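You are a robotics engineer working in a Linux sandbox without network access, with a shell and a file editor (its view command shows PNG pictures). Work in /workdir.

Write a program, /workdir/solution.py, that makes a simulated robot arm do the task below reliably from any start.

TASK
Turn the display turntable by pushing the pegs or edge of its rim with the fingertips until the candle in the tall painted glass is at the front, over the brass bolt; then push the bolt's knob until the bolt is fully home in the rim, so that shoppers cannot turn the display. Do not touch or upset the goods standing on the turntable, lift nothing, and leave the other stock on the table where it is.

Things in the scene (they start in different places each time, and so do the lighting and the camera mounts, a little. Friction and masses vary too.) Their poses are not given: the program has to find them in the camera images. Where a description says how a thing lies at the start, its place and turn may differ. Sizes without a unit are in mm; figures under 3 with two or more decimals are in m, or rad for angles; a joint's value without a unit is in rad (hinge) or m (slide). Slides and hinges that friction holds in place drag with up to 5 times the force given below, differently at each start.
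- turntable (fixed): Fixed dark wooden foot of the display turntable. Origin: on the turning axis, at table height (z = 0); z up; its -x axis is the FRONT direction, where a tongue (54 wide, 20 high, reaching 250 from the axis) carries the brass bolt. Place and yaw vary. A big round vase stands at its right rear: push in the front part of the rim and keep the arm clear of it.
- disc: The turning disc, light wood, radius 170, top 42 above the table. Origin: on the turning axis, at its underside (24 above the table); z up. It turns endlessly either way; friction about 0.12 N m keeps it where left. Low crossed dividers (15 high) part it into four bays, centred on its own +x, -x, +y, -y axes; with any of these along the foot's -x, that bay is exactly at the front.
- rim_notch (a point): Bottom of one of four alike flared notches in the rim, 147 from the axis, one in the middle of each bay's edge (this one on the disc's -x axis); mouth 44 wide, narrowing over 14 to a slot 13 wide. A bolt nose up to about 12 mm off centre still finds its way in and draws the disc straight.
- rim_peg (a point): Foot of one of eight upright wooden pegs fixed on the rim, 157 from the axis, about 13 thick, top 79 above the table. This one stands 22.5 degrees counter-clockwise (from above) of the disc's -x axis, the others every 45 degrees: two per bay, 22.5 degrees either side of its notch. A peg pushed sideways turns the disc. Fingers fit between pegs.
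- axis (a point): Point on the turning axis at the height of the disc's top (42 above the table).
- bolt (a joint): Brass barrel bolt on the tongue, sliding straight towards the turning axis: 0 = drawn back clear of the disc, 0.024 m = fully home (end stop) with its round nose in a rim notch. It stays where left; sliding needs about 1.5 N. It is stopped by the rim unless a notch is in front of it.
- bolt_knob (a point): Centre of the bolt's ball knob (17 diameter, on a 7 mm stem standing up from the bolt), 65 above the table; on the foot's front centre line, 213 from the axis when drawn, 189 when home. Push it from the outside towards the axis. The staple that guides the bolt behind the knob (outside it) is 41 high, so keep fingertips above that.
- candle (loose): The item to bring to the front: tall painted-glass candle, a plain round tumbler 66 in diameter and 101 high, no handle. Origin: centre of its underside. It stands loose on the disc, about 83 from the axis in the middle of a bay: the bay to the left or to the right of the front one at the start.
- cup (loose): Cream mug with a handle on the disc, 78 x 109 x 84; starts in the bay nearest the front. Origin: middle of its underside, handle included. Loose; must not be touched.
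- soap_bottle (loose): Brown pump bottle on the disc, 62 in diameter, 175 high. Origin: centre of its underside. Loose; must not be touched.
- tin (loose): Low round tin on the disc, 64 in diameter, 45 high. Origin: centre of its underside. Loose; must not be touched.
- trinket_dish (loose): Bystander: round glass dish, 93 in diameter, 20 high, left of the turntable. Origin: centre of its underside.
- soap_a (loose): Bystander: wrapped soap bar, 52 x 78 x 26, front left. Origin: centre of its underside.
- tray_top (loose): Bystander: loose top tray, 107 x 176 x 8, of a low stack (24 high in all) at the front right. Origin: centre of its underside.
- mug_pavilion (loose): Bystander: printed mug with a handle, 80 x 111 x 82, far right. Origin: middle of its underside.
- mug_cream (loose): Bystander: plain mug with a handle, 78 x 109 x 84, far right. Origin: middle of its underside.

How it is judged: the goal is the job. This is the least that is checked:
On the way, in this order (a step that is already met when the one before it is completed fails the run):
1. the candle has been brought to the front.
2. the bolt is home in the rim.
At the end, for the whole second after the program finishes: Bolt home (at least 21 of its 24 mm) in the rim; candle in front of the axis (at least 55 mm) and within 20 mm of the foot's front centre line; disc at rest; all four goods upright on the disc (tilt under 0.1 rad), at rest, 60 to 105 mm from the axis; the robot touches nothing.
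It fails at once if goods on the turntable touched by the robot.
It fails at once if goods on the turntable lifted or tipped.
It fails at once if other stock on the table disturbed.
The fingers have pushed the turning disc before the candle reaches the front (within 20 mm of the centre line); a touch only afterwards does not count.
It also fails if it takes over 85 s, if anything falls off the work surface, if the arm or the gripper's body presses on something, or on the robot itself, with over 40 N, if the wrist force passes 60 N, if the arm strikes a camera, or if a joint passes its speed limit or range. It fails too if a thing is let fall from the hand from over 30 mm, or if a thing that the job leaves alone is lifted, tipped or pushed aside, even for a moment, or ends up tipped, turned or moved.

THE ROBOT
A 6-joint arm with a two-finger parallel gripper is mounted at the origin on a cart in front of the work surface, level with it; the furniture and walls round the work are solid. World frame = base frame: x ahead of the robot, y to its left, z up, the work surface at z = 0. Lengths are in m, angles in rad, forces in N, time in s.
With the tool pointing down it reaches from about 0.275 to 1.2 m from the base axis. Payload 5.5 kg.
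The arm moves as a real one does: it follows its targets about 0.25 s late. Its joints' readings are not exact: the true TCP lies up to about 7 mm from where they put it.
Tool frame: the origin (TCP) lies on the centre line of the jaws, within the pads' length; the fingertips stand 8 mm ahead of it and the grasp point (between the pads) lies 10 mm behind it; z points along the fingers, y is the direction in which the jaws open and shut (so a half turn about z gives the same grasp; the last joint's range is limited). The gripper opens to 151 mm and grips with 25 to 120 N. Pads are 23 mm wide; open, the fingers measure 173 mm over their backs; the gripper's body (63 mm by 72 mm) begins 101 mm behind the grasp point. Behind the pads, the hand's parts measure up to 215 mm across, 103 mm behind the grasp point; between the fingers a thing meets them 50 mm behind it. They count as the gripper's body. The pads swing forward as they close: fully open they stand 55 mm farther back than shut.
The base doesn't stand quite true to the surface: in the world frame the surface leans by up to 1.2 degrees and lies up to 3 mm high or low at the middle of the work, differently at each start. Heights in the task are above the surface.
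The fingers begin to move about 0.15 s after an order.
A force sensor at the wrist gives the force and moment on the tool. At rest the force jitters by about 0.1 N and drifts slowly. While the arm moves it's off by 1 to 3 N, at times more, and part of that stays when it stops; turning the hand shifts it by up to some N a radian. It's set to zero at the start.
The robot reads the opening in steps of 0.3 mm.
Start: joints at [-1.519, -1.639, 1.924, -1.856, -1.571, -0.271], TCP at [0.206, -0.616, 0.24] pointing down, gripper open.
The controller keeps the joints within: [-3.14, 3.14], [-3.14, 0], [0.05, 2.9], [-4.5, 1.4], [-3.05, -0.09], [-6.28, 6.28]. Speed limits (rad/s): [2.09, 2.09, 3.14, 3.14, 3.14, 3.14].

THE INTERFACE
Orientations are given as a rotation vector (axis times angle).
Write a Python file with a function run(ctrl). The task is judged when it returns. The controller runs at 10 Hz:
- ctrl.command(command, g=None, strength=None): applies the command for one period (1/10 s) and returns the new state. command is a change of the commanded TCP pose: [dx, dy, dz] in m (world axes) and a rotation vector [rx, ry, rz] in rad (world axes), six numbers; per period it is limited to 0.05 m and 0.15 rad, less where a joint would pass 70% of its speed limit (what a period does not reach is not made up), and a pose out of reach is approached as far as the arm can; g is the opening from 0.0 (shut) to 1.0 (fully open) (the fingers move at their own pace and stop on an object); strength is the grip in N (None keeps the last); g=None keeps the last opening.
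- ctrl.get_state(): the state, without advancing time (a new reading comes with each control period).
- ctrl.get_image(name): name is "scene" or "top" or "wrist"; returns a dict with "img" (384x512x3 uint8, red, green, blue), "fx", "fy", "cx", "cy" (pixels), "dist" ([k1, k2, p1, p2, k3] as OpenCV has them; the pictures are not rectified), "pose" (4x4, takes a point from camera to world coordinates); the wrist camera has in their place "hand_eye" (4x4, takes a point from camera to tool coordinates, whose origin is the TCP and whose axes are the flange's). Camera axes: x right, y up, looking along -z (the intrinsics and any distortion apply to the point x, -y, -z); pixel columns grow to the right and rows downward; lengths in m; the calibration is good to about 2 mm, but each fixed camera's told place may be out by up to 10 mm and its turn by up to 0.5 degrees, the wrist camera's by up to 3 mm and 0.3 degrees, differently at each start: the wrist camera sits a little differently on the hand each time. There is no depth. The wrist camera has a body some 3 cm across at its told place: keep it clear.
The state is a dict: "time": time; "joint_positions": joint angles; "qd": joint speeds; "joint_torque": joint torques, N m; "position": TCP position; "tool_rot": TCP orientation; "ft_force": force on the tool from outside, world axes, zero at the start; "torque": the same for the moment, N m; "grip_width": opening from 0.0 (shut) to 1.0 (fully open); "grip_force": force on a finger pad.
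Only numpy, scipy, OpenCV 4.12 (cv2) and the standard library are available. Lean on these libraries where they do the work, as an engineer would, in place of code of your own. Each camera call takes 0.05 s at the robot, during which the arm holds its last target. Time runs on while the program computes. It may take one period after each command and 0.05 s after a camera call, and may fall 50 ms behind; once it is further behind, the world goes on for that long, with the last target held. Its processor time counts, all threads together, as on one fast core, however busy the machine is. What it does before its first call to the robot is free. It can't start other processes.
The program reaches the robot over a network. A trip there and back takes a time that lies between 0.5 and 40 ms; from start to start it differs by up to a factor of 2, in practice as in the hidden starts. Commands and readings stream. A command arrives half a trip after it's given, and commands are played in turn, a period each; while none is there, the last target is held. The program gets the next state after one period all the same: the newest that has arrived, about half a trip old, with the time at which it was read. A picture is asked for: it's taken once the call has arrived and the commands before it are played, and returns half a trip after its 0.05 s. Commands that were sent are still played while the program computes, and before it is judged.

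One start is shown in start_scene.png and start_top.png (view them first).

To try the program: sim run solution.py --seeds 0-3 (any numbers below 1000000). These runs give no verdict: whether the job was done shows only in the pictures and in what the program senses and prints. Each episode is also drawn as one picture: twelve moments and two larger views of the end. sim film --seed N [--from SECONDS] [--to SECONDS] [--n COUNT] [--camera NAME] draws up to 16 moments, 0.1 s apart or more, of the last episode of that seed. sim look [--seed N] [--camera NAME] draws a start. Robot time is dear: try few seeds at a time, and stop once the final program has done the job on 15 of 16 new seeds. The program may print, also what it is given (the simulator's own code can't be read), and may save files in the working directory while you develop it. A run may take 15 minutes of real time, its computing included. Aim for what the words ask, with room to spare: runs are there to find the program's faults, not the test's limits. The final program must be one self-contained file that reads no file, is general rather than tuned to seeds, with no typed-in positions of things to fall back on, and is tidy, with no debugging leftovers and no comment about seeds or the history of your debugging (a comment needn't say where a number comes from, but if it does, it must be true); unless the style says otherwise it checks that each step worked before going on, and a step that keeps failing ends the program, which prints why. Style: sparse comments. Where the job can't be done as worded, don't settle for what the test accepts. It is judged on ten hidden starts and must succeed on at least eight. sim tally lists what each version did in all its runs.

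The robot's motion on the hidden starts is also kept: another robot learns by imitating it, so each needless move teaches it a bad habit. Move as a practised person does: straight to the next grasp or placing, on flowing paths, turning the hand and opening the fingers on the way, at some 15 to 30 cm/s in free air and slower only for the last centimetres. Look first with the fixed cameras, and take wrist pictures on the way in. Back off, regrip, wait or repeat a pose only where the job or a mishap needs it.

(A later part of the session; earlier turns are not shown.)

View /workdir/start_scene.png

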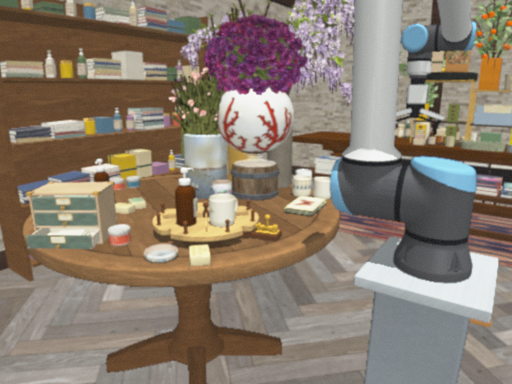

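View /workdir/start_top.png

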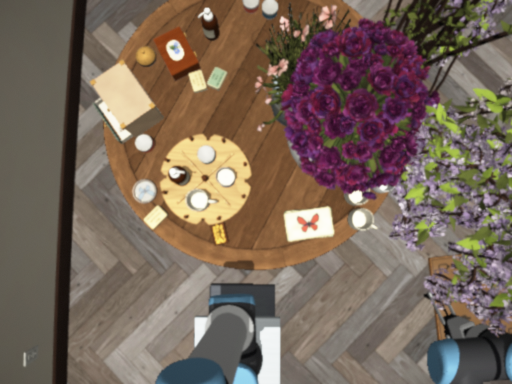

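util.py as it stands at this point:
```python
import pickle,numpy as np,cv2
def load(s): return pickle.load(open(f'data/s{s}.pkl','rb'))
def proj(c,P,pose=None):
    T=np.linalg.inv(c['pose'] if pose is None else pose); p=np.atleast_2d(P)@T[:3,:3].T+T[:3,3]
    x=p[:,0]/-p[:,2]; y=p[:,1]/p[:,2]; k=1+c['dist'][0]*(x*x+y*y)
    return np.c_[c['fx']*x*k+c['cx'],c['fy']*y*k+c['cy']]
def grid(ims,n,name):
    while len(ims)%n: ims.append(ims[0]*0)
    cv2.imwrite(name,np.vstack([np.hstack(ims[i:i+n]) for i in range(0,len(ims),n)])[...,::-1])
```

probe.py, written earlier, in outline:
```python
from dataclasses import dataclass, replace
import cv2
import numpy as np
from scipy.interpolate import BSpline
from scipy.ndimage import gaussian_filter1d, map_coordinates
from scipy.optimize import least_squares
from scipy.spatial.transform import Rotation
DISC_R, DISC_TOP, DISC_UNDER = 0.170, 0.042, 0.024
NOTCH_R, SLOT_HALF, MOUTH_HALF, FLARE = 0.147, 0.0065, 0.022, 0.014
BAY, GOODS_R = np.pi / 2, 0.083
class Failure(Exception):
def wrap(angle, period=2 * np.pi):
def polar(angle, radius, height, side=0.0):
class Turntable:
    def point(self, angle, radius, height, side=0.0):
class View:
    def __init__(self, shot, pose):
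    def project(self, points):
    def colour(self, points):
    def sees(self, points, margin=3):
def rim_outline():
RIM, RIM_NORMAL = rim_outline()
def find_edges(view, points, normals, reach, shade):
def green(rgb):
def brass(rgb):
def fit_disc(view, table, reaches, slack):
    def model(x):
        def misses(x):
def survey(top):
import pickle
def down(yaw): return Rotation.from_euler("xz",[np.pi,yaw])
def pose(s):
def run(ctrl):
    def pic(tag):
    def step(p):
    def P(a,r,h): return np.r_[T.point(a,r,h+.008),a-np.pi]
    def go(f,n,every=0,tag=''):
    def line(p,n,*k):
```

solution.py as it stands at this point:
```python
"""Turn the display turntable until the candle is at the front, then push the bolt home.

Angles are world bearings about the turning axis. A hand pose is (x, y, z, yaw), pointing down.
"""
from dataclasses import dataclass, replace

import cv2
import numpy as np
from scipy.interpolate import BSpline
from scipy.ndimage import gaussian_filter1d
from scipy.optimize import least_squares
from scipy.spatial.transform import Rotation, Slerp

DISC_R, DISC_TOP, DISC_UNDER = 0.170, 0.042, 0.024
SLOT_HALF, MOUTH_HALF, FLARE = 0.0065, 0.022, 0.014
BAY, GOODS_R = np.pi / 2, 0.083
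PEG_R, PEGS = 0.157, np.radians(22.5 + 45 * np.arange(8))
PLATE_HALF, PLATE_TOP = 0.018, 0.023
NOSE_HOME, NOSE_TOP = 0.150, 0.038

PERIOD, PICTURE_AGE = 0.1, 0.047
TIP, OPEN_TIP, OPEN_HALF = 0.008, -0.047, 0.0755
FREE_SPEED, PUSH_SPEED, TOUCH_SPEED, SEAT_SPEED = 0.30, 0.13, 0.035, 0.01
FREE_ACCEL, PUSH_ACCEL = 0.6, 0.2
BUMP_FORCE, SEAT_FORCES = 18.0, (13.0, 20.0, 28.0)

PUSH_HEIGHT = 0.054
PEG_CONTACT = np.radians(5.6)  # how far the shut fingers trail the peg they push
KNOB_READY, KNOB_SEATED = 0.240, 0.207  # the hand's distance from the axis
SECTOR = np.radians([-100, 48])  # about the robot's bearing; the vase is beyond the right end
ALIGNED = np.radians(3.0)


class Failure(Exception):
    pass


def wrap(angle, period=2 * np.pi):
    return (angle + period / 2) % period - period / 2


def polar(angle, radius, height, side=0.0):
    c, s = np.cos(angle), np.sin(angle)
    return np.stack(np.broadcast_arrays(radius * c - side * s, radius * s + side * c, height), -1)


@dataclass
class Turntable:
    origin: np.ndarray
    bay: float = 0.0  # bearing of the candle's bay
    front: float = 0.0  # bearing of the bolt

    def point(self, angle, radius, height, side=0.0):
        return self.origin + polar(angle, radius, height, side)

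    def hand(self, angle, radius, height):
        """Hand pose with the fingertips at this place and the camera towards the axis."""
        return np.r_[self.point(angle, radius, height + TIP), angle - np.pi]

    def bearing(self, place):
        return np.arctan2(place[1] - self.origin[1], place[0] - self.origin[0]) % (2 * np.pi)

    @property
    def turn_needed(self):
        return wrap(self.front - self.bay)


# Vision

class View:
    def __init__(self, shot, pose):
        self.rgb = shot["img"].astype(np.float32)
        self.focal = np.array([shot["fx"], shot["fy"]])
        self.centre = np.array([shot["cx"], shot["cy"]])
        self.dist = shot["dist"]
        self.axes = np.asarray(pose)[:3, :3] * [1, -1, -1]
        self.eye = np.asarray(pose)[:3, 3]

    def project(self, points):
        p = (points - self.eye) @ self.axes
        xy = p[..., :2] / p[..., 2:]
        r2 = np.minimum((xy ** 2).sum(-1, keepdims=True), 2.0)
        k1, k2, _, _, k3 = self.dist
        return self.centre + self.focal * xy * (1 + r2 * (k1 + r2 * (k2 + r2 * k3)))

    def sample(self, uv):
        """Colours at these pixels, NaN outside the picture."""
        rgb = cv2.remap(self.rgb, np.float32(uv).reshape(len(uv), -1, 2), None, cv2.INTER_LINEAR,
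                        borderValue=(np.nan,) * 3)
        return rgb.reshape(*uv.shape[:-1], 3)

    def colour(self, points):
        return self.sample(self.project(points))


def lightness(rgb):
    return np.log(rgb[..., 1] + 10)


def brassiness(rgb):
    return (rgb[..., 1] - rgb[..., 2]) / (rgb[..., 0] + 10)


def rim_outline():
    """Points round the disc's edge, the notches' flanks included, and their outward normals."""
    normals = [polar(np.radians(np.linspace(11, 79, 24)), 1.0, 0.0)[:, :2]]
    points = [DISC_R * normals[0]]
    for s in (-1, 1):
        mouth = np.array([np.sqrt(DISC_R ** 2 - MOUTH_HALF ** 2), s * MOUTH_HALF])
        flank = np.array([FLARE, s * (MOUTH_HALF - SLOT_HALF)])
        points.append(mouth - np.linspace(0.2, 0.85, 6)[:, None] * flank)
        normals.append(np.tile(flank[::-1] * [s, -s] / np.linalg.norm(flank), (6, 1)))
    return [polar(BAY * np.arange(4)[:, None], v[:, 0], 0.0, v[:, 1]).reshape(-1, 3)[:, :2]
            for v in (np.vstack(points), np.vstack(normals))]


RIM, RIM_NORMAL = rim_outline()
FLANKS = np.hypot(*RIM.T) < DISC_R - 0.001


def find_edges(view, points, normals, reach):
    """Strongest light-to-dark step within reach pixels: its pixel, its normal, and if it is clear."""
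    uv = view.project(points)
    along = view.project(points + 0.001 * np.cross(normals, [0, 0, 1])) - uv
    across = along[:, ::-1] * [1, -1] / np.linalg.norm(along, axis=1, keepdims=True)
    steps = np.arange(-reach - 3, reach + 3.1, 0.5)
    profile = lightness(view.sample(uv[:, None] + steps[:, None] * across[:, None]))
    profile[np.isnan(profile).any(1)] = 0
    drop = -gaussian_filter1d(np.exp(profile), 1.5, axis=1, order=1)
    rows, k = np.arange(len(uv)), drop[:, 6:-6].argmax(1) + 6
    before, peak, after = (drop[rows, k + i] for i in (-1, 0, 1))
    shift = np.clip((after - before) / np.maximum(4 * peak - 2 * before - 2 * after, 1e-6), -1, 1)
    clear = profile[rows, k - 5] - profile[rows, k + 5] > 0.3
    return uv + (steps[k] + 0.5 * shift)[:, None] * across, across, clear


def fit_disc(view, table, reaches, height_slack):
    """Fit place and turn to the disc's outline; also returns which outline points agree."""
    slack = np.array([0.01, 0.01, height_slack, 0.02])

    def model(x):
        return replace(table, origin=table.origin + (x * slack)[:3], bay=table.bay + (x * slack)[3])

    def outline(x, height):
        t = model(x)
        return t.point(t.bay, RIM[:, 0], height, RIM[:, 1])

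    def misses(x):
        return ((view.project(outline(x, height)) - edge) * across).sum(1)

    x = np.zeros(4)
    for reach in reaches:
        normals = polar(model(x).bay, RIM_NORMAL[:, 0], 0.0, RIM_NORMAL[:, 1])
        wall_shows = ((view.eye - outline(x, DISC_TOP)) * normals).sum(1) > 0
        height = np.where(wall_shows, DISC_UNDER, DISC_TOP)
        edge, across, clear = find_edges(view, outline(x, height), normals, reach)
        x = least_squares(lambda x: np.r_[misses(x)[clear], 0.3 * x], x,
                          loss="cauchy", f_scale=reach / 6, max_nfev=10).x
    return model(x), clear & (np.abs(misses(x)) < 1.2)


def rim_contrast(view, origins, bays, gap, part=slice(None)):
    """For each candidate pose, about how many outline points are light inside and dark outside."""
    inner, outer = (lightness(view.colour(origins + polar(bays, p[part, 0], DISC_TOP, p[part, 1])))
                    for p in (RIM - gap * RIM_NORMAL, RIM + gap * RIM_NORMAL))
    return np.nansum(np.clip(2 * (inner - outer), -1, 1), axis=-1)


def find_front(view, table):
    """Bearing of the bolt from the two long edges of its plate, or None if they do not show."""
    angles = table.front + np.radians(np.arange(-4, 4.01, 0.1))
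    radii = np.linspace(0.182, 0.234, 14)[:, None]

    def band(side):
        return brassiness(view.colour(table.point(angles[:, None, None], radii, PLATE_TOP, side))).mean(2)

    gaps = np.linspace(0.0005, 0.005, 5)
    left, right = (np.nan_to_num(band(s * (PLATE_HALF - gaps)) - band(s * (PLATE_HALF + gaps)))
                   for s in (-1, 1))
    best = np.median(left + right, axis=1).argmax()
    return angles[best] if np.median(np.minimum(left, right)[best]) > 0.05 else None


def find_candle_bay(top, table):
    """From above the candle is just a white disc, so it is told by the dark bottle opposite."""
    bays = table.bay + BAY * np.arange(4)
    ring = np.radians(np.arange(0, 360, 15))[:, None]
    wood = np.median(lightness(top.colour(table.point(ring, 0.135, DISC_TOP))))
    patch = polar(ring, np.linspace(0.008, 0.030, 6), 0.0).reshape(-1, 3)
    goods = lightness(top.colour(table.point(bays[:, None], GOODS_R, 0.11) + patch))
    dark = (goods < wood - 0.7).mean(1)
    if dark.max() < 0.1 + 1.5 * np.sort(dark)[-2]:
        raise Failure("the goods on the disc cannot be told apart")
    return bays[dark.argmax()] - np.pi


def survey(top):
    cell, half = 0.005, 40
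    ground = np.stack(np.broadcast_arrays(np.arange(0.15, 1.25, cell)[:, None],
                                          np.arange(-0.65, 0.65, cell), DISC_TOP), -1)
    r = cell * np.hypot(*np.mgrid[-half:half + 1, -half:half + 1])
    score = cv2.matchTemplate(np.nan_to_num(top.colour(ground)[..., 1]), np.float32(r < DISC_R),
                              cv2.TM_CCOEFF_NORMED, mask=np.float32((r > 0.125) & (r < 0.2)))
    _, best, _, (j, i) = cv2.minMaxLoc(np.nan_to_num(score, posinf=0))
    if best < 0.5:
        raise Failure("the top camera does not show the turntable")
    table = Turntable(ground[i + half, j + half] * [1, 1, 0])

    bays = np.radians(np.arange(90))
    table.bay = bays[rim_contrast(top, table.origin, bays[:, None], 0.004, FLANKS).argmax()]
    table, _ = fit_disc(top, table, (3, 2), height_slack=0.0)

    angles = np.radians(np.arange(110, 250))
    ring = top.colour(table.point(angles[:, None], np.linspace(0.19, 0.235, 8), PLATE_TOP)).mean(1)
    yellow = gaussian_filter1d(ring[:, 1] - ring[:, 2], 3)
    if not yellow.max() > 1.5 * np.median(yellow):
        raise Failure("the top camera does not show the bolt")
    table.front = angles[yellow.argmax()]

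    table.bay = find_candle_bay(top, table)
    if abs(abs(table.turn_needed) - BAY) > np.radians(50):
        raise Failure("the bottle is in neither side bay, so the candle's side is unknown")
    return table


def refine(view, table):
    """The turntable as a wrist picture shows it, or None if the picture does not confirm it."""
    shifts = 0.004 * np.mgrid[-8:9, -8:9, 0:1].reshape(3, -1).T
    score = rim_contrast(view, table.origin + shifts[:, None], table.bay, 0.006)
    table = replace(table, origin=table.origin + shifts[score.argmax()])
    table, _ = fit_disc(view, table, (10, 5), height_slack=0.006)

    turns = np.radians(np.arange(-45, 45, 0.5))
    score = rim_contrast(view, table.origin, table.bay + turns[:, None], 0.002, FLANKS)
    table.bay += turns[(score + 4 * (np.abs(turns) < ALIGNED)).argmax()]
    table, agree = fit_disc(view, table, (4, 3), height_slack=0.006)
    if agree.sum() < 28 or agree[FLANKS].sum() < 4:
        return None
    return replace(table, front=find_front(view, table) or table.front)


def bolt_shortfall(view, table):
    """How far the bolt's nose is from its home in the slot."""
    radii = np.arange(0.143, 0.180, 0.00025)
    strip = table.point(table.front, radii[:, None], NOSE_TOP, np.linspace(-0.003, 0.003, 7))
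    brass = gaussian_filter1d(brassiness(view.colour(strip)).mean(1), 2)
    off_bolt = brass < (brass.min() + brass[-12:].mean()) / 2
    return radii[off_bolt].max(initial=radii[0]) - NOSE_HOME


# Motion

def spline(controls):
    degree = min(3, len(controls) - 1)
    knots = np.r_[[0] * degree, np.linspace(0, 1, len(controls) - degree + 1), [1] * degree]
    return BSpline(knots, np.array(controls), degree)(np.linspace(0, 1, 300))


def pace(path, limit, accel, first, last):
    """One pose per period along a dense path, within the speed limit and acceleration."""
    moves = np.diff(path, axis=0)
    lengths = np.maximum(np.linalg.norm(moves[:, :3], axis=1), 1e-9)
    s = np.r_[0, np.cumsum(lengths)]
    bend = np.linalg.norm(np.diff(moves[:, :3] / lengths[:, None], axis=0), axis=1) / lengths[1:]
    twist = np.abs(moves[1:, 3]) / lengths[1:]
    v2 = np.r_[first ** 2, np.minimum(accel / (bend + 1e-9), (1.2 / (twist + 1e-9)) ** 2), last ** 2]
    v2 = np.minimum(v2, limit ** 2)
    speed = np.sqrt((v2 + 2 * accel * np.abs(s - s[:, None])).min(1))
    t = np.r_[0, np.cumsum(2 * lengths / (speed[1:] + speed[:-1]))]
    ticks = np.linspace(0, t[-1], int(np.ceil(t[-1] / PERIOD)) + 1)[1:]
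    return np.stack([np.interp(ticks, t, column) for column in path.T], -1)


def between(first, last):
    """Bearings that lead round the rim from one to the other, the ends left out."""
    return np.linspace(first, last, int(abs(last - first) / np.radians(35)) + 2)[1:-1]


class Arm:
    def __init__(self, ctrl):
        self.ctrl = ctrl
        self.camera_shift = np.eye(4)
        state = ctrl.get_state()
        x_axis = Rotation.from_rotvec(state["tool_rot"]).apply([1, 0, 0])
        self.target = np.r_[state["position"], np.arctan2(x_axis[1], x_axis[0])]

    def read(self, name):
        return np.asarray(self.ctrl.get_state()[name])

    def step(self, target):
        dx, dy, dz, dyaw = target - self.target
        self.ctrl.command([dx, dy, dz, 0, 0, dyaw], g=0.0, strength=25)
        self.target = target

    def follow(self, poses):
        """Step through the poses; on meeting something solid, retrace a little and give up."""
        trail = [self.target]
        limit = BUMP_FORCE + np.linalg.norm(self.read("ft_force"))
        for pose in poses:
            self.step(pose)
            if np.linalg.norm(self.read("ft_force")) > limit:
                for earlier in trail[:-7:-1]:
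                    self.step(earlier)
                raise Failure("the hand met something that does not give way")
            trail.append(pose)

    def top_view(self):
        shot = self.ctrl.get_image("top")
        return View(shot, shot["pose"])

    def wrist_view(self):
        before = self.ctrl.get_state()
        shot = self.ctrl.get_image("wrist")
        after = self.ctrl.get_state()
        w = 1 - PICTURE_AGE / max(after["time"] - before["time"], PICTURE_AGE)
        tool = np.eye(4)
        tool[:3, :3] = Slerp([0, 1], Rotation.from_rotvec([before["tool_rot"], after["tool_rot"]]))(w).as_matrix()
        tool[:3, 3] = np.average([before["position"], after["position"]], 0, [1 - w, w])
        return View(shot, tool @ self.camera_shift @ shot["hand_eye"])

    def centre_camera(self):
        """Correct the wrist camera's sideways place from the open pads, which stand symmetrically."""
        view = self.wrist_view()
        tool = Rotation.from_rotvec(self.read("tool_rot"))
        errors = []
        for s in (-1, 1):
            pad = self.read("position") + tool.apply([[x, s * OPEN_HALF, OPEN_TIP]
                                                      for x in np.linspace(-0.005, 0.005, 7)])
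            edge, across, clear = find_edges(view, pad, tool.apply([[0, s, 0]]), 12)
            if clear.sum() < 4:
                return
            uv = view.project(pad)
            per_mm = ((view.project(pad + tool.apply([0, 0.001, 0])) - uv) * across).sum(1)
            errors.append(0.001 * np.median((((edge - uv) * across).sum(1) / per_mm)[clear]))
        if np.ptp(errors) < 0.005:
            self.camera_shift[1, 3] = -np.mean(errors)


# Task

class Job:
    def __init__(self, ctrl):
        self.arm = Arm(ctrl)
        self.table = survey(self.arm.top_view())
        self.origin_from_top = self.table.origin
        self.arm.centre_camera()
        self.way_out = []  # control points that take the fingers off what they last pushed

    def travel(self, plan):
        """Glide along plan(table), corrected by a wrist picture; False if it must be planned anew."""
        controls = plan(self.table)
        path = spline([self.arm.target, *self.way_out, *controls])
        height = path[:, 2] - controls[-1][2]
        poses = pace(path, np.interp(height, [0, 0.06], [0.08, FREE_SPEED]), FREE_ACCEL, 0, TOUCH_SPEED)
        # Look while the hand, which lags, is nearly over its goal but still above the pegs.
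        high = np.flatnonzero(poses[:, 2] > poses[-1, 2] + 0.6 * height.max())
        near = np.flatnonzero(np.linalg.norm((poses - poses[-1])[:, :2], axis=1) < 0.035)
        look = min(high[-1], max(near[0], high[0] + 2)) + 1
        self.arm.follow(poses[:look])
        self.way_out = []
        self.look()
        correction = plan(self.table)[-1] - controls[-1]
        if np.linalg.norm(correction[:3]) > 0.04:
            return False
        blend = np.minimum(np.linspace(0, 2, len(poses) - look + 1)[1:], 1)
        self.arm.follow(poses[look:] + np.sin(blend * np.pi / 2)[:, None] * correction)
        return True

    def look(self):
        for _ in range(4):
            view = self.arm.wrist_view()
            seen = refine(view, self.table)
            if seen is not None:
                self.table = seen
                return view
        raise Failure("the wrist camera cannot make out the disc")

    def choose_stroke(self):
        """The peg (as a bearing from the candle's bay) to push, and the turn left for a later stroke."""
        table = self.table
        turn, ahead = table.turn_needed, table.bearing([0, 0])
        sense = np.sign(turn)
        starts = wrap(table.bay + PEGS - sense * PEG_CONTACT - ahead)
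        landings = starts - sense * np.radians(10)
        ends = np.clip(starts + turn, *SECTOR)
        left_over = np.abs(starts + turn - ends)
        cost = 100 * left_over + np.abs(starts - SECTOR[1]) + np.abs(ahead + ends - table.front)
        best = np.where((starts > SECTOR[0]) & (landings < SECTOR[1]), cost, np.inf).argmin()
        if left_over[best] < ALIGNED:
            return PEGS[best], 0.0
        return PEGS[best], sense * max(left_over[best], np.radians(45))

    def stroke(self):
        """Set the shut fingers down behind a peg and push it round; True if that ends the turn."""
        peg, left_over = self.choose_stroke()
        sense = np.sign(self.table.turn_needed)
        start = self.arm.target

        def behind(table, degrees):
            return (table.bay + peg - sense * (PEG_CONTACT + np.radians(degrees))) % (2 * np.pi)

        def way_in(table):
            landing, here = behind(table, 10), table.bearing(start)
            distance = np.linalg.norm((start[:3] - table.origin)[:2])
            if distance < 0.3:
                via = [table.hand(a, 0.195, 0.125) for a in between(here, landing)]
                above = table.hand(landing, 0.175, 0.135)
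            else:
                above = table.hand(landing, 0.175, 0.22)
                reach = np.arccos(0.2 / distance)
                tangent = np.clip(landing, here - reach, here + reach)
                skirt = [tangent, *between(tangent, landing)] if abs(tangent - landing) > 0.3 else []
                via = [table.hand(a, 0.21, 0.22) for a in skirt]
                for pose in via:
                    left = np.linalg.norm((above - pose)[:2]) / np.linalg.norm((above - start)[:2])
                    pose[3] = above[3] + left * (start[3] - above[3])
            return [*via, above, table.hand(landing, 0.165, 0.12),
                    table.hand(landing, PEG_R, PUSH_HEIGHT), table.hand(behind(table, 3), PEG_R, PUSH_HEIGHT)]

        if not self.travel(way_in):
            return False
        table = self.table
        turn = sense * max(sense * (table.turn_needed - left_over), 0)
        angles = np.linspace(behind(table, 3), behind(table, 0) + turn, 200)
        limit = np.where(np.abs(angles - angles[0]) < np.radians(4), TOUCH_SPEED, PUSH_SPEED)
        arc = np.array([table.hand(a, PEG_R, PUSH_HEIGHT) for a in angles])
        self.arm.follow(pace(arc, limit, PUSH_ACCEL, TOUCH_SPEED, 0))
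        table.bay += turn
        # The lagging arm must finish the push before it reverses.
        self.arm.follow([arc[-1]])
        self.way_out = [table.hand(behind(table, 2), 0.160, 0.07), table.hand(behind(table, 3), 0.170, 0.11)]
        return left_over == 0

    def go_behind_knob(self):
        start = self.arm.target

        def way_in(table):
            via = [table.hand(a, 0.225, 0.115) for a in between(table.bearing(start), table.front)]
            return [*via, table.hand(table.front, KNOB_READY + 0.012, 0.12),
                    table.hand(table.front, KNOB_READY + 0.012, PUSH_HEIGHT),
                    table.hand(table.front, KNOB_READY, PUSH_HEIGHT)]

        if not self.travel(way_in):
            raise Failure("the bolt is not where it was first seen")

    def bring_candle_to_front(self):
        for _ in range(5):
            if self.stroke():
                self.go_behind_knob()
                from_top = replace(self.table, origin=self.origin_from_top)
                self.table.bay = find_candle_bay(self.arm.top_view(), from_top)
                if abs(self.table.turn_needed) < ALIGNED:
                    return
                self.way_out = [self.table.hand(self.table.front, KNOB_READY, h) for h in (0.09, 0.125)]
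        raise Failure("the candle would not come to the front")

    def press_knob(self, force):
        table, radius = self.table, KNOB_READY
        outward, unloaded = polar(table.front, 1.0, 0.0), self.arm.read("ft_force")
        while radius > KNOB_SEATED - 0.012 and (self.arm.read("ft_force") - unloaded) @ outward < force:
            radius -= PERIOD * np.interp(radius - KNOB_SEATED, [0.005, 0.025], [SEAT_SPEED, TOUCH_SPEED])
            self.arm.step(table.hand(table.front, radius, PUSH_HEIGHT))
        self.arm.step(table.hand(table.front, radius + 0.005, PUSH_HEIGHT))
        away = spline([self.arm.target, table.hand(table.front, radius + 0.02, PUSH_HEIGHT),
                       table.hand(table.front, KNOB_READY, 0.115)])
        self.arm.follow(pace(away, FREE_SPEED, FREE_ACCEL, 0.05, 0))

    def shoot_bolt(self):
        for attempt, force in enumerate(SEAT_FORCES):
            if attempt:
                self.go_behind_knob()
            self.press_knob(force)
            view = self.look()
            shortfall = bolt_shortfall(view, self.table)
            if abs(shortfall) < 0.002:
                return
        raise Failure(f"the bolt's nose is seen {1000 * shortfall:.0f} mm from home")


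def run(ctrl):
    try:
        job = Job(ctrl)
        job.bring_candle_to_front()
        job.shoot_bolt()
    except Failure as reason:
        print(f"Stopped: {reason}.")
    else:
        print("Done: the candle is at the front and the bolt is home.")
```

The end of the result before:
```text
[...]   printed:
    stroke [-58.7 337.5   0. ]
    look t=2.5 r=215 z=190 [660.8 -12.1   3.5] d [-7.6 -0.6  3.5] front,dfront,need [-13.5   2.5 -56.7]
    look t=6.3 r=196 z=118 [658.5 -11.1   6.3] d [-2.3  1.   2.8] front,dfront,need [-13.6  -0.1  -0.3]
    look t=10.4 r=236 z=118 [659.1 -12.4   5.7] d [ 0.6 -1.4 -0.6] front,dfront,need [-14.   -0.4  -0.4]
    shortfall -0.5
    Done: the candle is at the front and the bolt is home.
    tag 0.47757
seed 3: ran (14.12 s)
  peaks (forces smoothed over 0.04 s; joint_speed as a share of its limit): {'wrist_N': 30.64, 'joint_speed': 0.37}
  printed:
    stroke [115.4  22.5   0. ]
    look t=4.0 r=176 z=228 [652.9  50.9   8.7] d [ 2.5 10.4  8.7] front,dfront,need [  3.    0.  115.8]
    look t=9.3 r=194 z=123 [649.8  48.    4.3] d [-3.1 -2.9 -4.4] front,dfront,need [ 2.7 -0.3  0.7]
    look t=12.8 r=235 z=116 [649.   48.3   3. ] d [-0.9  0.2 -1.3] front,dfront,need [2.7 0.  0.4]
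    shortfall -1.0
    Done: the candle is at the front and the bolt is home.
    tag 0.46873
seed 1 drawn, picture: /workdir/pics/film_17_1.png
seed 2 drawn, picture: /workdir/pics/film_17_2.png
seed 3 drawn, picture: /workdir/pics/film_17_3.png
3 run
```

```bash
cd /workdir; cat > tr.py <<'E'
import sys; from util import *; from probe import pose
np.set_printoptions(precision=1,suppress=True,linewidth=200)
log,views,_=pickle.load(open(f'data/r_{sys.argv[1]}.pkl','rb')); o=views[-1][4]['origin']
for (c0,a),(c,b) in zip(log,log[1:]):
    p=b['position']-o; R=pose(b)[:3,:3]
    print('%.2f cmd %3.0f v %3.0f  ang %4.0f r %5.1f h %3.0f yaw %4.0f'%(b['time'],np.linalg.norm(c[:3])*1e4,1e3*np.linalg.norm(b['position']-a['position'])/(b['time']-a['time']),np.degrees(np.arctan2(-p[1],-p[0])),1e3*np.hypot(*p[:2]),1e3*p[2]-8,np.degrees(np.arctan2(R[1,0],R[0,0]))),R.T@b['ft_force'])
E
python3 tr.py 0.46873
```

View /workdir/pics/film_17_3.png

```text
0.33 cmd 106 v  27  ang   56 r 795.9 h 229 yaw  -72 [ 0.5  0.9 -0.1]
0.43 cmd 106 v  62  ang   56 r 789.9 h 229 yaw  -72 [-0.   0.4  0.9]
0.53 cmd 167 v  84  ang   56 r 781.8 h 229 yaw  -72 [ 1.1  1.  -0. ]
0.63 cmd 254 v 113  ang   56 r 770.9 h 229 yaw  -72 [ 1.   0.7 -0.6]
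0.73 cmd 296 v 159  ang   55 r 755.5 h 229 yaw  -73 [0.4 0.9 1. ]
0.83 cmd 297 v 214  ang   55 r 734.8 h 228 yaw  -74 [-1.3  0.   2.3]
0.93 cmd 298 v 254  ang   54 r 710.4 h 228 yaw  -74 [0.9 0.8 0.5]
1.03 cmd 298 v 276  ang   54 r 683.9 h 228 yaw  -75 [-0.8  0.6  2.2]
1.13 cmd 298 v 288  ang   53 r 656.4 h 228 yaw  -76 [-0.5  0.   1.6]
1.23 cmd 298 v 293  ang   52 r 628.6 h 227 yaw  -77 [-0.7  0.7 -0.4]
1.33 cmd 298 v 296  ang   51 r 600.6 h 227 yaw  -78 [ 0.9  0.2 -0.7]
1.43 cmd 298 v 297  ang   50 r 572.7 h 226 yaw  -79 [ 0.  -1.  -0.8]
1.53 cmd 298 v 297  ang   49 r 544.9 h 226 yaw  -80 [2.  1.  0.8]
1.63 cmd 298 v 297  ang   48 r 517.3 h 225 yaw  -81 [ 1.2  1.2 -0.2]
1.73 cmd 298 v 298  ang   47 r 489.9 h 225 yaw  -82 [ 1.9 -2.  -1.1]
1.83 cmd 298 v 297  ang   45 r 462.8 h 224 yaw  -83 [ 2.5  0.5 -0.1]
1.93 cmd 298 v 297  ang   44 r 436.1 h 224 yaw  -84 [ 2.3 -0.   0.5]
2.03 cmd 298 v 297  ang   42 r 409.8 h 223 yaw  -85 [-0.5  2.  -0.3]
2.13 cmd 298 v 297  ang   40 r 384.0 h 222 yaw  -86 [ 1.2  0.9 -0.6]
2.23 cmd 298 v 296  ang   37 r 358.9 h 222 yaw  -87 [ 1.1 -0.5 -0.4]
2.33 cmd 298 v 296  ang   35 r 334.4 h 221 yaw  -88 [-0.8 -1.   0.6]
2.43 cmd 298 v 296  ang   31 r 310.9 h 221 yaw  -89 [ 1.2  0.3 -1.7]
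2.53 cmd 298 v 295  ang   28 r 288.4 h 221 yaw  -90 [ 1.   0.7 -0.7]
2.63 cmd 298 v 295  ang   23 r 267.2 h 220 yaw  -90 [-0.1 -1.8  2.5]
2.73 cmd 298 v 295  ang   18 r 247.7 h 220 yaw  -91 [-0.3 -1.2 -0.3]
2.83 cmd 298 v 295  ang   13 r 230.2 h 219 yaw  -92 [-0.  -0.4 -0.6]
2.93 cmd 298 v 295  ang    6 r 215.1 h 219 yaw  -93 [0.6 0.7 1.2]
3.03 cmd 298 v 296  ang   -1 r 203.0 h 219 yaw  -94 [1.2 0.7 1.3]
3.13 cmd 297 v 296  ang   -9 r 194.1 h 219 yaw  -95 [-0.   1.1  0.5]
3.23 cmd 277 v 295  ang  -18 r 188.8 h 219 yaw  -96 [ 1.2 -0.   0.5]
3.33 cmd 274 v 290  ang  -27 r 186.5 h 218 yaw  -97 [ 1.7 -0.7  0.7]
3.43 cmd 297 v 281  ang  -35 r 186.0 h 218 yaw  -98 [-0.1  2.7 -0.5]
3.53 cmd 286 v 279  ang  -44 r 185.8 h 219 yaw  -99 [-1.3  1.7  0.6]
3.63 cmd 258 v 279  ang  -53 r 185.8 h 219 yaw -100 [ 0.1 -0.2  0.8]
3.73 cmd 259 v 271  ang  -61 r 185.4 h 219 yaw -100 [-0.5  0.3 -1. ]
3.83 cmd 268 v 259  ang  -69 r 183.8 h 219 yaw -101 [-1.9  0.   0.6]
3.93 cmd 214 v 253  ang  -77 r 180.5 h 218 yaw -102 [-1.6 -0.3 -1.1]
4.10 cmd 151 v 219  ang  -89 r 174.4 h 214 yaw -104 [ 0.3 -1.  -0.1]
4.20 cmd 139 v 158  ang  -94 r 172.6 h 210 yaw -104 [-0.6 -2.1  0.2]
4.30 cmd 189 v 143  ang  -98 r 171.9 h 205 yaw -105 [ 0.2 -1.1 -0.8]
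4.40 cmd 255 v 144  ang -101 r 171.8 h 195 yaw -105 [ 0.2 -0.9 -1.1]
4.50 cmd 286 v 173  ang -104 r 171.6 h 179 yaw -105 [-0.3  0.1 -0.6]
4.60 cmd 240 v 215  ang -106 r 170.6 h 158 yaw -106 [-0.7 -0.1 -0.7]
4.70 cmd 181 v 237  ang -106 r 168.9 h 135 yaw -106 [-0.4 -0.9 -0.6]
4.80 cmd 128 v 225  ang -107 r 166.7 h 112 yaw -106 [-0.2 -0.3  3.2]
4.90 cmd  93 v 192  ang -106 r 164.6 h  93 yaw -105 [-0.5  0.5  2.1]
5.00 cmd  63 v 149  ang -105 r 162.7 h  79 yaw -104 [ 0.8 -0.5  1.9]
5.10 cmd  34 v 106  ang -103 r 161.5 h  70 yaw -102 [ 1.5 -0.1  1.3]
5.20 cmd  34 v  69  ang -101 r 160.8 h  65 yaw -100 [0.5 0.4 1. ]
5.30 cmd  34 v  51  ang -100 r 160.4 h  62 yaw  -99 [ 0.1 -0.5  1.2]
5.40 cmd  45 v  40  ang  -99 r 160.2 h  61 yaw  -97 [ 0.  -0.3  0.1]
5.50 cmd  65 v  40  ang  -97 r 160.0 h  60 yaw  -96 [ 0.6 -0.2  0.9]
5.60 cmd  83 v  46  ang  -96 r 159.9 h  60 yaw  -94 [-0.9 -2.4  0.3]
5.70 cmd 102 v  60  ang  -93 r 159.7 h  60 yaw  -92 [-1.4 -0.7 -0.4]
5.80 cmd 121 v  76  ang  -91 r 159.3 h  60 yaw  -89 [-0.2 -1.4  1.5]
5.90 cmd 126 v  92  ang  -87 r 158.8 h  60 yaw  -86 [-1.2  0.1  1.1]
6.00 cmd 126 v 107  ang  -83 r 158.4 h  60 yaw  -82 [-0.7  0.3  1.7]
6.10 cmd 126 v 116  ang  -79 r 157.9 h  60 yaw  -78 [ 0.4 -1.3  0.8]
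6.20 cmd 126 v 121  ang  -75 r 157.4 h  60 yaw  -73 [0.7 0.1 0.8]
6.30 cmd 126 v 124  ang  -70 r 156.9 h  60 yaw  -69 [-1.1 -0.6  0.7]
6.40 cmd 126 v 124  ang  -66 r 156.4 h  60 yaw  -64 [-1.3 -2.3  2.4]
6.50 cmd 126 v 125  ang  -61 r 156.0 h  60 yaw  -59 [-0.6 -0.3  0.4]
6.60 cmd 126 v 125  ang  -57 r 155.6 h  60 yaw  -55 [-0.2 -1.3 -1.1]
6.70 cmd 126 v 126  ang  -52 r 155.1 h  60 yaw  -50 [-1.8 -1.5  1.5]
6.80 cmd 126 v 126  ang  -47 r 154.7 h  60 yaw  -46 [-0.3 -1.2  1.8]
6.90 cmd 126 v 125  ang  -43 r 154.4 h  60 yaw  -41 [-0.5 -1.2  1.9]
7.00 cmd 126 v 125  ang  -38 r 154.0 h  60 yaw  -36 [ 0.2 -1.2  1. ]
7.10 cmd 126 v 125  ang  -33 r 153.6 h  60 yaw  -32 [ 0.2 -1.9  1.4]
7.20 cmd 126 v 125  ang  -29 r 153.3 h  60 yaw  -27 [-0.4 -0.4  1.1]
7.30 cmd 126 v 125  ang  -24 r 152.9 h  60 yaw  -23 [-0.6 -0.5  1.6]
7.40 cmd 126 v 125  ang  -19 r 152.7 h  60 yaw  -18 [-1.3 -0.8  1.5]
7.50 cmd 126 v 125  ang  -15 r 152.4 h  60 yaw  -13 [ 0.7 -1.1  0.5]
7.60 cmd 126 v 125  ang  -10 r 152.1 h  60 yaw   -9 [-1.2 -0.4  0.2]
7.70 cmd 122 v 125  ang   -5 r 151.8 h  60 yaw   -4 [-1.   0.1  0.9]
7.80 cmd 104 v 123  ang   -1 r 151.6 h  60 yaw    0 [-1.9  1.7 -0.2]
7.90 cmd  85 v 117  ang    4 r 151.6 h  60 yaw    5 [-2.2  0.2 -1.3]
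8.00 cmd  66 v 106  ang    8 r 151.6 h  60 yaw    9 [-1.7 -0.3  0.6]
8.10 cmd  47 v  91  ang   11 r 151.7 h  60 yaw   12 [ 0.1 -0.2  0.8]
8.20 cmd  26 v  74  ang   14 r 151.8 h  60 yaw   15 [-1.1  0.2  1. ]
8.30 cmd  12 v  56  ang   16 r 152.0 h  60 yaw   17 [-0.4 -0.8 -0.7]
8.40 cmd   0 v  38  ang   18 r 152.1 h  60 yaw   18 [-0.5  0.6 -0. ]
8.50 cmd  27 v  23  ang   19 r 152.3 h  60 yaw   19 [ 0.1 -0.4  0.8]
8.60 cmd  80 v  11  ang   19 r 152.6 h  60 yaw   19 [ 0.2 -0.6  1.6]
8.70 cmd 129 v  29  ang   19 r 153.3 h  63 yaw   19 [0.  0.1 1.2]
8.80 cmd 170 v  65  ang   18 r 154.8 h  69 yaw   19 [-0.4  0.1  1.2]
8.90 cmd 162 v 104  ang   17 r 158.1 h  79 yaw   18 [0.3 1.4 1.5]
9.00 cmd 182 v 131  ang   16 r 163.9 h  90 yaw   17 [1.1 1.7 0.6]
9.10 cmd 197 v 148  ang   14 r 172.6 h 100 yaw   15 [2.  0.7 0.4]
9.20 cmd 171 v 162  ang   12 r 184.5 h 108 yaw   13 [ 0.2  0.4 -0.8]
9.37 cmd 159 v 154  ang    8 r 206.1 h 114 yaw   10 [-1.2 -0.4 -0.2]
9.47 cmd 152 v 120  ang    6 r 216.7 h 113 yaw    8 [-0.4  0.9 -1.3]
9.57 cmd 166 v 125  ang    5 r 226.9 h 107 yaw    6 [-0.1  1.4 -1.6]
9.67 cmd 132 v 134  ang    4 r 235.4 h  97 yaw    5 [-0.6  0.7 -0.8]
9.77 cmd  89 v 135  ang    4 r 241.0 h  85 yaw    4 [-0.5 -0.4 -0.2]
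9.87 cmd  51 v 117  ang    3 r 243.2 h  74 yaw    3 [-0.7 -0.2  0.7]
10.03 cmd  35 v  74  ang    3 r 241.6 h  62 yaw    3 [-0.6 -0.8  1.3]
10.13 cmd  35 v  39  ang    3 r 239.5 h  58 yaw    3 [-0.7  0.   0.5]
10.23 cmd  35 v  31  ang    3 r 236.9 h  57 yaw    3 [-0.3  1.1  0.6]
10.33 cmd  32 v  32  ang    3 r 233.8 h  56 yaw    3 [-0.8  0.8  0.5]
10.43 cmd  28 v  33  ang    3 r 230.5 h  56 yaw    3 [-1.4  0.2  1.1]
10.53 cmd  24 v  30  ang    3 r 227.6 h  55 yaw    3 [-2.7  0.  -1.5]
10.63 cmd  21 v  29  ang    3 r 224.7 h  55 yaw    3 [-2.9  0.4 -0.8]
10.73 cmd  19 v  26  ang    3 r 222.1 h  55 yaw    3 [-1.9  0.3 -0.6]
10.83 cmd  16 v  23  ang    3 r 219.8 h  55 yaw    3 [-3.  -0.1 -1.5]
10.93 cmd  14 v  21  ang    3 r 217.7 h  55 yaw    3 [-2.5  0.4 -1.8]
11.03 cmd  13 v  18  ang    3 r 215.9 h  55 yaw    3 [-2.5  0.4 -1.3]
11.13 cmd  11 v  15  ang    3 r 214.3 h  55 yaw    3 [-2.2  0.2 -1.2]
11.23 cmd  10 v  14  ang    3 r 213.0 h  55 yaw    3 [-2.7  0.5 -1.6]
11.33 cmd  10 v  12  ang    3 r 211.7 h  55 yaw    3 [-2.6  0.4 -1.1]
11.43 cmd  10 v  11  ang    3 r 210.6 h  55 yaw    3 [-2.6  0.3 -1.2]
11.53 cmd  10 v  10  ang    3 r 209.6 h  55 yaw    3 [-2.9  0.1 -1.1]
11.63 cmd  10 v  10  ang    3 r 208.5 h  55 yaw    3 [-2.7  0.4 -1.2]
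11.73 cmd  10 v  10  ang    3 r 207.5 h  55 yaw    3 [-2.6  0.2 -0.8]
11.83 cmd  10 v   7  ang    3 r 206.8 h  55 yaw    3 [-10.8   0.5  -7.6]
11.93 cmd  10 v   5  ang    3 r 206.4 h  55 yaw    3 [-19.5   0.2 -15.8]
12.03 cmd  50 v   4  ang    3 r 206.0 h  55 yaw    3 [-25.2   0.3 -17.3]
12.13 cmd  64 v   5  ang    3 r 206.5 h  55 yaw    3 [-14.4   1.1  -8.4]
12.23 cmd 109 v  20  ang    3 r 208.2 h  56 yaw    3 [0.1 0.6 0.5]
12.33 cmd 157 v  54  ang    3 r 212.5 h  59 yaw    3 [0.2 0.7 1. ]
12.43 cmd 165 v  89  ang    3 r 218.1 h  66 yaw    3 [-0.4  0.   1.7]
12.53 cmd 118 v 120  ang    3 r 223.8 h  77 yaw    3 [-0.3  0.9  0.1]
12.63 cmd  71 v 129  ang    3 r 228.8 h  89 yaw    3 [0.3 0.6 0.2]
12.73 cmd  24 v 114  ang    3 r 232.7 h  99 yaw    3 [ 0.2 -0.5  0.3]
```

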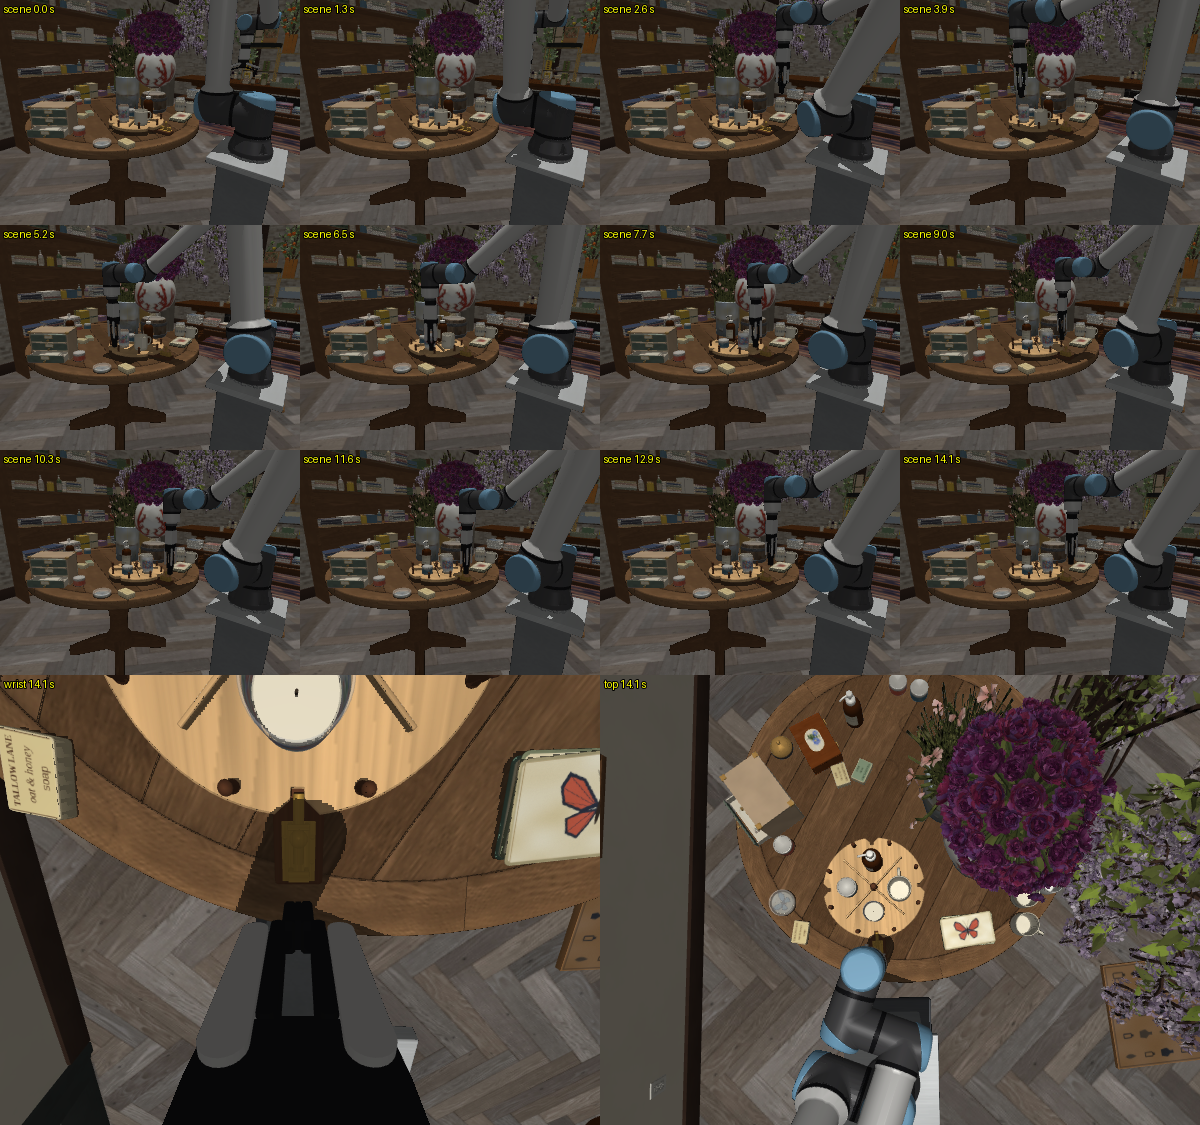

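```bash
cd /workdir; cp solution.py probe2.py; cat >> probe2.py <<'E'

def run(ctrl):
    global PUSH_HEIGHT
    j=Job(ctrl); j.bring_candle_to_front(); a=j.arm; T=j.table
    def line(p,n):
        for q in np.linspace(a.target,p,n+1)[1:]: a.step(q)
    def touch(ang,r):
        line(T.hand(ang,r,.1),8); line(T.hand(ang,r,.05),8); line(a.target,6); f0=a.read('ft_force')
        for h in np.arange(.05,.022,-.0005):
            a.step(T.hand(ang,r,h))
            if (a.read('ft_force')-f0)[2]>3: break
        print('touch at',(a.read('position')[2]-T.origin[2]-TIP).round(4)); line(T.hand(ang,r,.1),6)
    line(T.hand(T.front,.245,.047),3); line(a.target,6); f0=a.read('ft_force')
    for r in np.arange(.245,.198,-.001):
        a.step(T.hand(T.front,r,.047)); f=a.read('ft_force')-f0
        if round(r*1e3)%3==0 or r<.207: print(np.hypot(*(a.read('position')-T.origin)[:2]).round(4),(f@polar(T.front,1.,0)).round(1),f[2].round(1))
        if np.linalg.norm(f)>12: break
    line(T.hand(T.front,.225,.05),2); line(T.hand(T.front,.24,.1),6)
    touch(T.front-np.pi/4,.157)
E
sim run probe2.py --seeds 2-3; python3 tr.py 0.47757 | tail -28;python3 tr.py 0.51649 | tail -16
```

```text
seed 2: ran (19.52 s)
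  peaks (forces smoothed over 0.04 s; joint_speed as a share of its limit): {'wrist_N': 24.33, 'joint_speed': 0.39}
  printed:
    0.2448 -0.2 0.1
    0.2426 -0.6 0.0
    0.2396 -0.3 0.3
    0.2366 -0.1 0.1
    0.2336 -0.1 0.3
    0.2306 -0.2 0.3
    0.2276 0.2 0.3
    0.2248 1.7 0.9
    0.2218 2.0 1.3
    0.2188 2.0 1.8
    0.2158 1.9 1.8
    0.2128 2.1 1.4
    0.2098 1.7 2.0
    0.2088 1.7 1.7
    0.2078 1.9 2.2
    0.2068 1.8 1.6
    0.2058 1.5 1.7
    0.2048 1.6 1.4
    0.2038 1.7 1.7
    0.203 6.7 5.3
    0.2025 14.8 10.9
    touch at 0.0419
seed 3: ran (22.45 s)
  peaks (forces smoothed over 0.04 s; joint_speed as a share of its limit): {'wrist_N': 27.06, 'joint_speed': 0.42}
  printed:
    0.2447 -0.2 -0.2
    0.2425 0.0 -0.1
    0.2396 0.0 -0.5
    0.2366 -0.2 -0.4
    0.2336 -0.3 -0.0
    0.2306 -0.3 -0.2
    0.2277 1.9 1.3
    0.2247 2.3 1.5
    0.2217 2.2 1.1
    0.2187 1.8 1.9
    0.2157 2.5 1.8
    0.2127 1.7 1.7
    0.2097 2.6 2.0
    0.2087 2.7 1.7
    0.2078 7.3 5.1
    0.2074 16.0 11.5
    touch at 0.0394
seed 2 drawn, picture: /workdir/pics/film_19_2.png
seed 3 drawn, picture: /workdir/pics/film_19_3.png
2 run
7.59 cmd  24 v  31  ang  -14 r 229.4 h  55 yaw  -14 [ 0.2  0.2 -0.6]
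7.69 cmd  21 v  28  ang  -14 r 226.6 h  55 yaw  -14 [-2.3  0.5 -0.8]
7.79 cmd  19 v  26  ang  -14 r 224.0 h  55 yaw  -14 [-2.5 -0.  -1.2]
7.89 cmd  16 v  23  ang  -14 r 221.7 h  55 yaw  -14 [-2.2  1.  -1.4]
7.99 cmd  14 v  21  ang  -14 r 219.6 h  55 yaw  -14 [-2.4  0.4 -1.6]
8.09 cmd  13 v  18  ang  -14 r 217.8 h  55 yaw  -14 [-2.2  0.2 -2.4]
8.19 cmd  11 v  16  ang  -14 r 216.2 h  55 yaw  -14 [-1.7  0.5 -1.7]
8.29 cmd  10 v  14  ang  -14 r 214.8 h  55 yaw  -14 [-2.4  0.3 -1.4]
8.39 cmd  10 v  12  ang  -14 r 213.6 h  55 yaw  -14 [-1.7  0.4 -1.2]
8.49 cmd  10 v  11  ang  -14 r 212.5 h  55 yaw  -14 [-1.3  0.8 -1.3]
8.59 cmd  10 v  11  ang  -14 r 211.4 h  55 yaw  -14 [-1.7  0.7 -0.7]
8.69 cmd  10 v  10  ang  -14 r 210.4 h  55 yaw  -14 [-1.8  0.9 -1.2]
8.79 cmd  10 v  10  ang  -14 r 209.4 h  55 yaw  -14 [-1.7  0.9 -1.5]
8.89 cmd  10 v  10  ang  -14 r 208.4 h  55 yaw  -14 [-1.8  0.7 -1.4]
8.99 cmd  10 v  10  ang  -14 r 207.4 h  55 yaw  -14 [-2.1  0.8 -1.5]
9.09 cmd  10 v  10  ang  -14 r 206.4 h  55 yaw  -14 [-1.9  0.9 -1.3]
9.19 cmd  10 v  10  ang  -14 r 205.4 h  55 yaw  -14 [-1.7  0.8 -1.1]
9.29 cmd  10 v  10  ang  -14 r 204.4 h  55 yaw  -14 [-1.7  1.  -1.1]
9.39 cmd  10 v   6  ang  -14 r 203.8 h  54 yaw  -14 [-10.4   1.3  -8. ]
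9.49 cmd  10 v   5  ang  -14 r 203.4 h  54 yaw  -14 [-18.    1.4 -12.9]
9.59 cmd  50 v   4  ang  -14 r 203.0 h  54 yaw  -14 [-25.1   2.2 -18.7]
9.69 cmd  67 v   3  ang  -14 r 203.3 h  54 yaw  -14 [-16.6   1.8 -11.4]
9.79 cmd 115 v  19  ang  -14 r 204.9 h  55 yaw  -14 [0.6 0.6 0.2]
9.89 cmd 164 v  53  ang  -14 r 209.2 h  58 yaw  -14 [0.5 0.4 1.5]
9.99 cmd 168 v  91  ang  -14 r 215.3 h  65 yaw  -14 [-0.4 -0.1 -0.1]
10.09 cmd 120 v 123  ang  -14 r 221.8 h  75 yaw  -14 [ 1.   0.5 -0. ]
10.19 cmd  72 v 133  ang  -14 r 227.8 h  87 yaw  -14 [-0.6  1.2  0.1]
10.29 cmd  24 v 118  ang  -14 r 232.8 h  98 yaw  -14 [0.6 0.9 0.1]
9.67 cmd  10 v  11  ang   15 r 210.2 h  54 yaw   15 [-2.5 -0.6 -1.7]
9.77 cmd  10 v  10  ang   15 r 209.2 h  54 yaw   15 [-2.7 -0.8 -2.1]
9.87 cmd  10 v   9  ang   15 r 208.3 h  54 yaw   15 [-5.1 -0.6 -2.8]
9.97 cmd  10 v   9  ang   15 r 207.4 h  54 yaw   15 [-6.3 -0.8 -2.9]
10.07 cmd  10 v  12  ang   15 r 206.3 h  54 yaw   15 [-2.7 -0.7 -1.3]
10.17 cmd  10 v  10  ang   15 r 205.3 h  54 yaw   15 [-3.7 -0.7 -2.3]
10.27 cmd  10 v   7  ang   15 r 204.6 h  54 yaw   15 [-10.6  -0.3  -6.5]
10.37 cmd  10 v   5  ang   15 r 204.1 h  54 yaw   15 [-19.8  -1.  -13.8]
10.47 cmd  50 v   4  ang   15 r 203.7 h  54 yaw   15 [-28.2  -1.9 -21.2]
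10.57 cmd  66 v   4  ang   15 r 204.1 h  54 yaw   15 [-19.6  -1.3 -13.1]
10.67 cmd 113 v  18  ang   15 r 205.7 h  55 yaw   15 [ 0.5 -0.6  0.8]
10.77 cmd 161 v  51  ang   15 r 209.8 h  58 yaw   15 [ 0.3 -1.   1.2]
10.87 cmd 167 v  89  ang   15 r 215.7 h  64 yaw   15 [-0.4 -1.2  0.5]
10.97 cmd 119 v 121  ang   15 r 222.0 h  75 yaw   15 [ 0.5 -1.  -1.1]
11.07 cmd  72 v 132  ang   15 r 227.7 h  87 yaw   15 [-0.9 -1.2 -0.9]
11.17 cmd  24 v 117  ang   15 r 232.3 h  98 yaw   15 [-0.  -0.4 -0.6]
```

```bash
cd /workdir; python3 - <<'E'
s=open('solution.py').read()
def rep(a,b):
    global s
    assert a in s,a
    s=s.replace(a,b)
rep("0.035, 0.01\n","0.035, 0.007\n")
rep("(13.0, 20.0, 28.0)","(8.0, 14.0, 20.0)")
rep("PUSH_HEIGHT = 0.054","PUSH_HEIGHT = 0.053")
rep("np.arange(-4, 4.01, 0.1)","np.arange(-6, 6.01, 0.1)")
rep('''        table, radius = self.table, KNOB_READY
''','''        """Push the knob in until it resists by this much more than the bolt's drag, then withdraw."""
        table, radius = self.table, KNOB_READY
''')
rep('''        while radius > KNOB_SEATED - 0.012 and (self.arm.read("ft_force") - unloaded) @ outward < force:
            radius -= PERIOD * np.interp(radius - KNOB_SEATED, [0.005, 0.025], [SEAT_SPEED, TOUCH_SPEED])
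            self.arm.step(table.hand(table.front, radius, PUSH_HEIGHT))
''','''        felt = [0.0]
        while radius > KNOB_SEATED - 0.012 and felt[-1] < np.median(felt) + force:
            radius -= PERIOD * np.interp(radius - KNOB_SEATED, [0.001, 0.014], [SEAT_SPEED, TOUCH_SPEED])
            self.arm.step(table.hand(table.front, radius, PUSH_HEIGHT))
            felt.append((self.arm.read("ft_force") - unloaded) @ outward)
''')
open('solution.py','w').write(s)
E
cat > mock.py <<'E'
from util import *; import solution as S; from solution import *
np.set_printoptions(precision=3,suppress=True,linewidth=200)
for k in range(0,12,3):
    d=load(k); rays=[]
    for n in('top','scene'):
        I=d[n]['img'].astype(int); m=((I[...,0]>1.6*I[...,1])&(I[...,2]>1.25*I[...,1])).astype('u1'); m=cv2.morphologyEx(m,cv2.MORPH_CLOSE,np.ones((7,7)))
        c=max(cv2.findContours(m,0,1)[0],key=cv2.contourArea); (u,v),r=cv2.minEnclosingCircle(c); V=View(d[n],d[n]['pose'])
        rays.append((V.eye,V.axes@np.r_[(np.array([u,v])-V.centre)/V.focal,1],r/V.focal[0]))
    a,b=rays; t=np.linalg.lstsq(np.c_[a[1],-b[1]],b[0]-a[0],rcond=None)[0]; print('bouquet',a[0]+t[0]*a[1],t*[a[2],b[2]])
class C:
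    def get_state(s): return st
    def command(s,c,**k): pass
st=load(0)['s']; rng=np.random.default_rng(0); out=[]
for i in range(300):
    f=np.pi+rng.uniform(-.33,.33); side=rng.choice([-1,1]); b=f+side*BAY+rng.uniform(-.65,.65)
    j=Job.__new__(Job); j.arm=Arm(C()); j.table=T=Turntable(np.r_[rng.uniform(.645,.715),rng.uniform(-.02,.135),0],b,f); j.way_out=[]; j.look=lambda:None
    P=[j.arm.target]; st0=j.arm.step
    j.arm.step=lambda t:(P.append(t),st0(t))
    n=1
    while not j.stroke(): n+=1; assert n<5
    m=len(P); j.go_behind_knob(); P=np.array(P)
    B=np.array([.78,-.315,.56]); Vc=np.array([.77,-.325,.32])
    cam=P[:,:3]+polar(P[:,3],.10,.235); wr=P[:,:3]+[0,0,.42]; body=P[:,:3]+[0,0,.22]
    D=lambda p,c:np.linalg.norm(p-c,axis=1).min()
    d=np.diff(P,axis=0); tips=P[:,:3]-[0,0,TIP]
    pegs=T.point(T.front+PEGS,PEG_R,.072); 
    def fd(tips,q):
        e=tips-q; return np.hypot(np.maximum(np.hypot(e[:,0],e[:,1])-.013,0),np.maximum(e[:,2],0)).min()
    out.append([D(cam,B)-.19-.025,D(cam,Vc)-.153-.025,D(wr,B)-.19-.055,D(body,Vc)-.153-.045,np.hypot(*(P[:,:2]-T.origin[:2]).T).min(),fd(tips[:-4],T.point(f,.213,.065))-.0085,np.abs(d[:,3]).max(),np.linalg.norm(d[:,:3],axis=1).max(),n,len(P)/10])
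print('cam-bouq cam-vase wrist-bouq body-vase rmin knob dyaw dpos strokes time'); print(np.percentile(out,[0,5,50,95,100],axis=0)); print(np.mean(out,0)[8])
E
python3 mock.py
```

```text
bouquet [ 0.781 -0.336  0.549] [0.217 0.202]
bouquet [ 0.764 -0.336  0.561] [0.216 0.205]
bouquet [ 0.781 -0.328  0.562] [0.214 0.203]
bouquet [ 0.789 -0.318  0.555] [0.215 0.205]
cam-bouq cam-vase wrist-bouq body-vase rmin knob dyaw dpos strokes time
[[ 0.028  0.07   0.027  0.068  0.157  0.024  0.079  0.029  1.     6.8  ]
 [ 0.047  0.092  0.063  0.108  0.157  0.024  0.08   0.029  1.     7.395]
 [ 0.117  0.147  0.129  0.177  0.157  0.028  0.118  0.03   1.     8.6  ]
 [ 0.189  0.235  0.205  0.251  0.157  0.028  0.119  0.03   2.    11.905]
 [ 0.215  0.26   0.226  0.277  0.157  0.028  0.119  0.03   2.    12.6  ]]
1.0766666666666667
```

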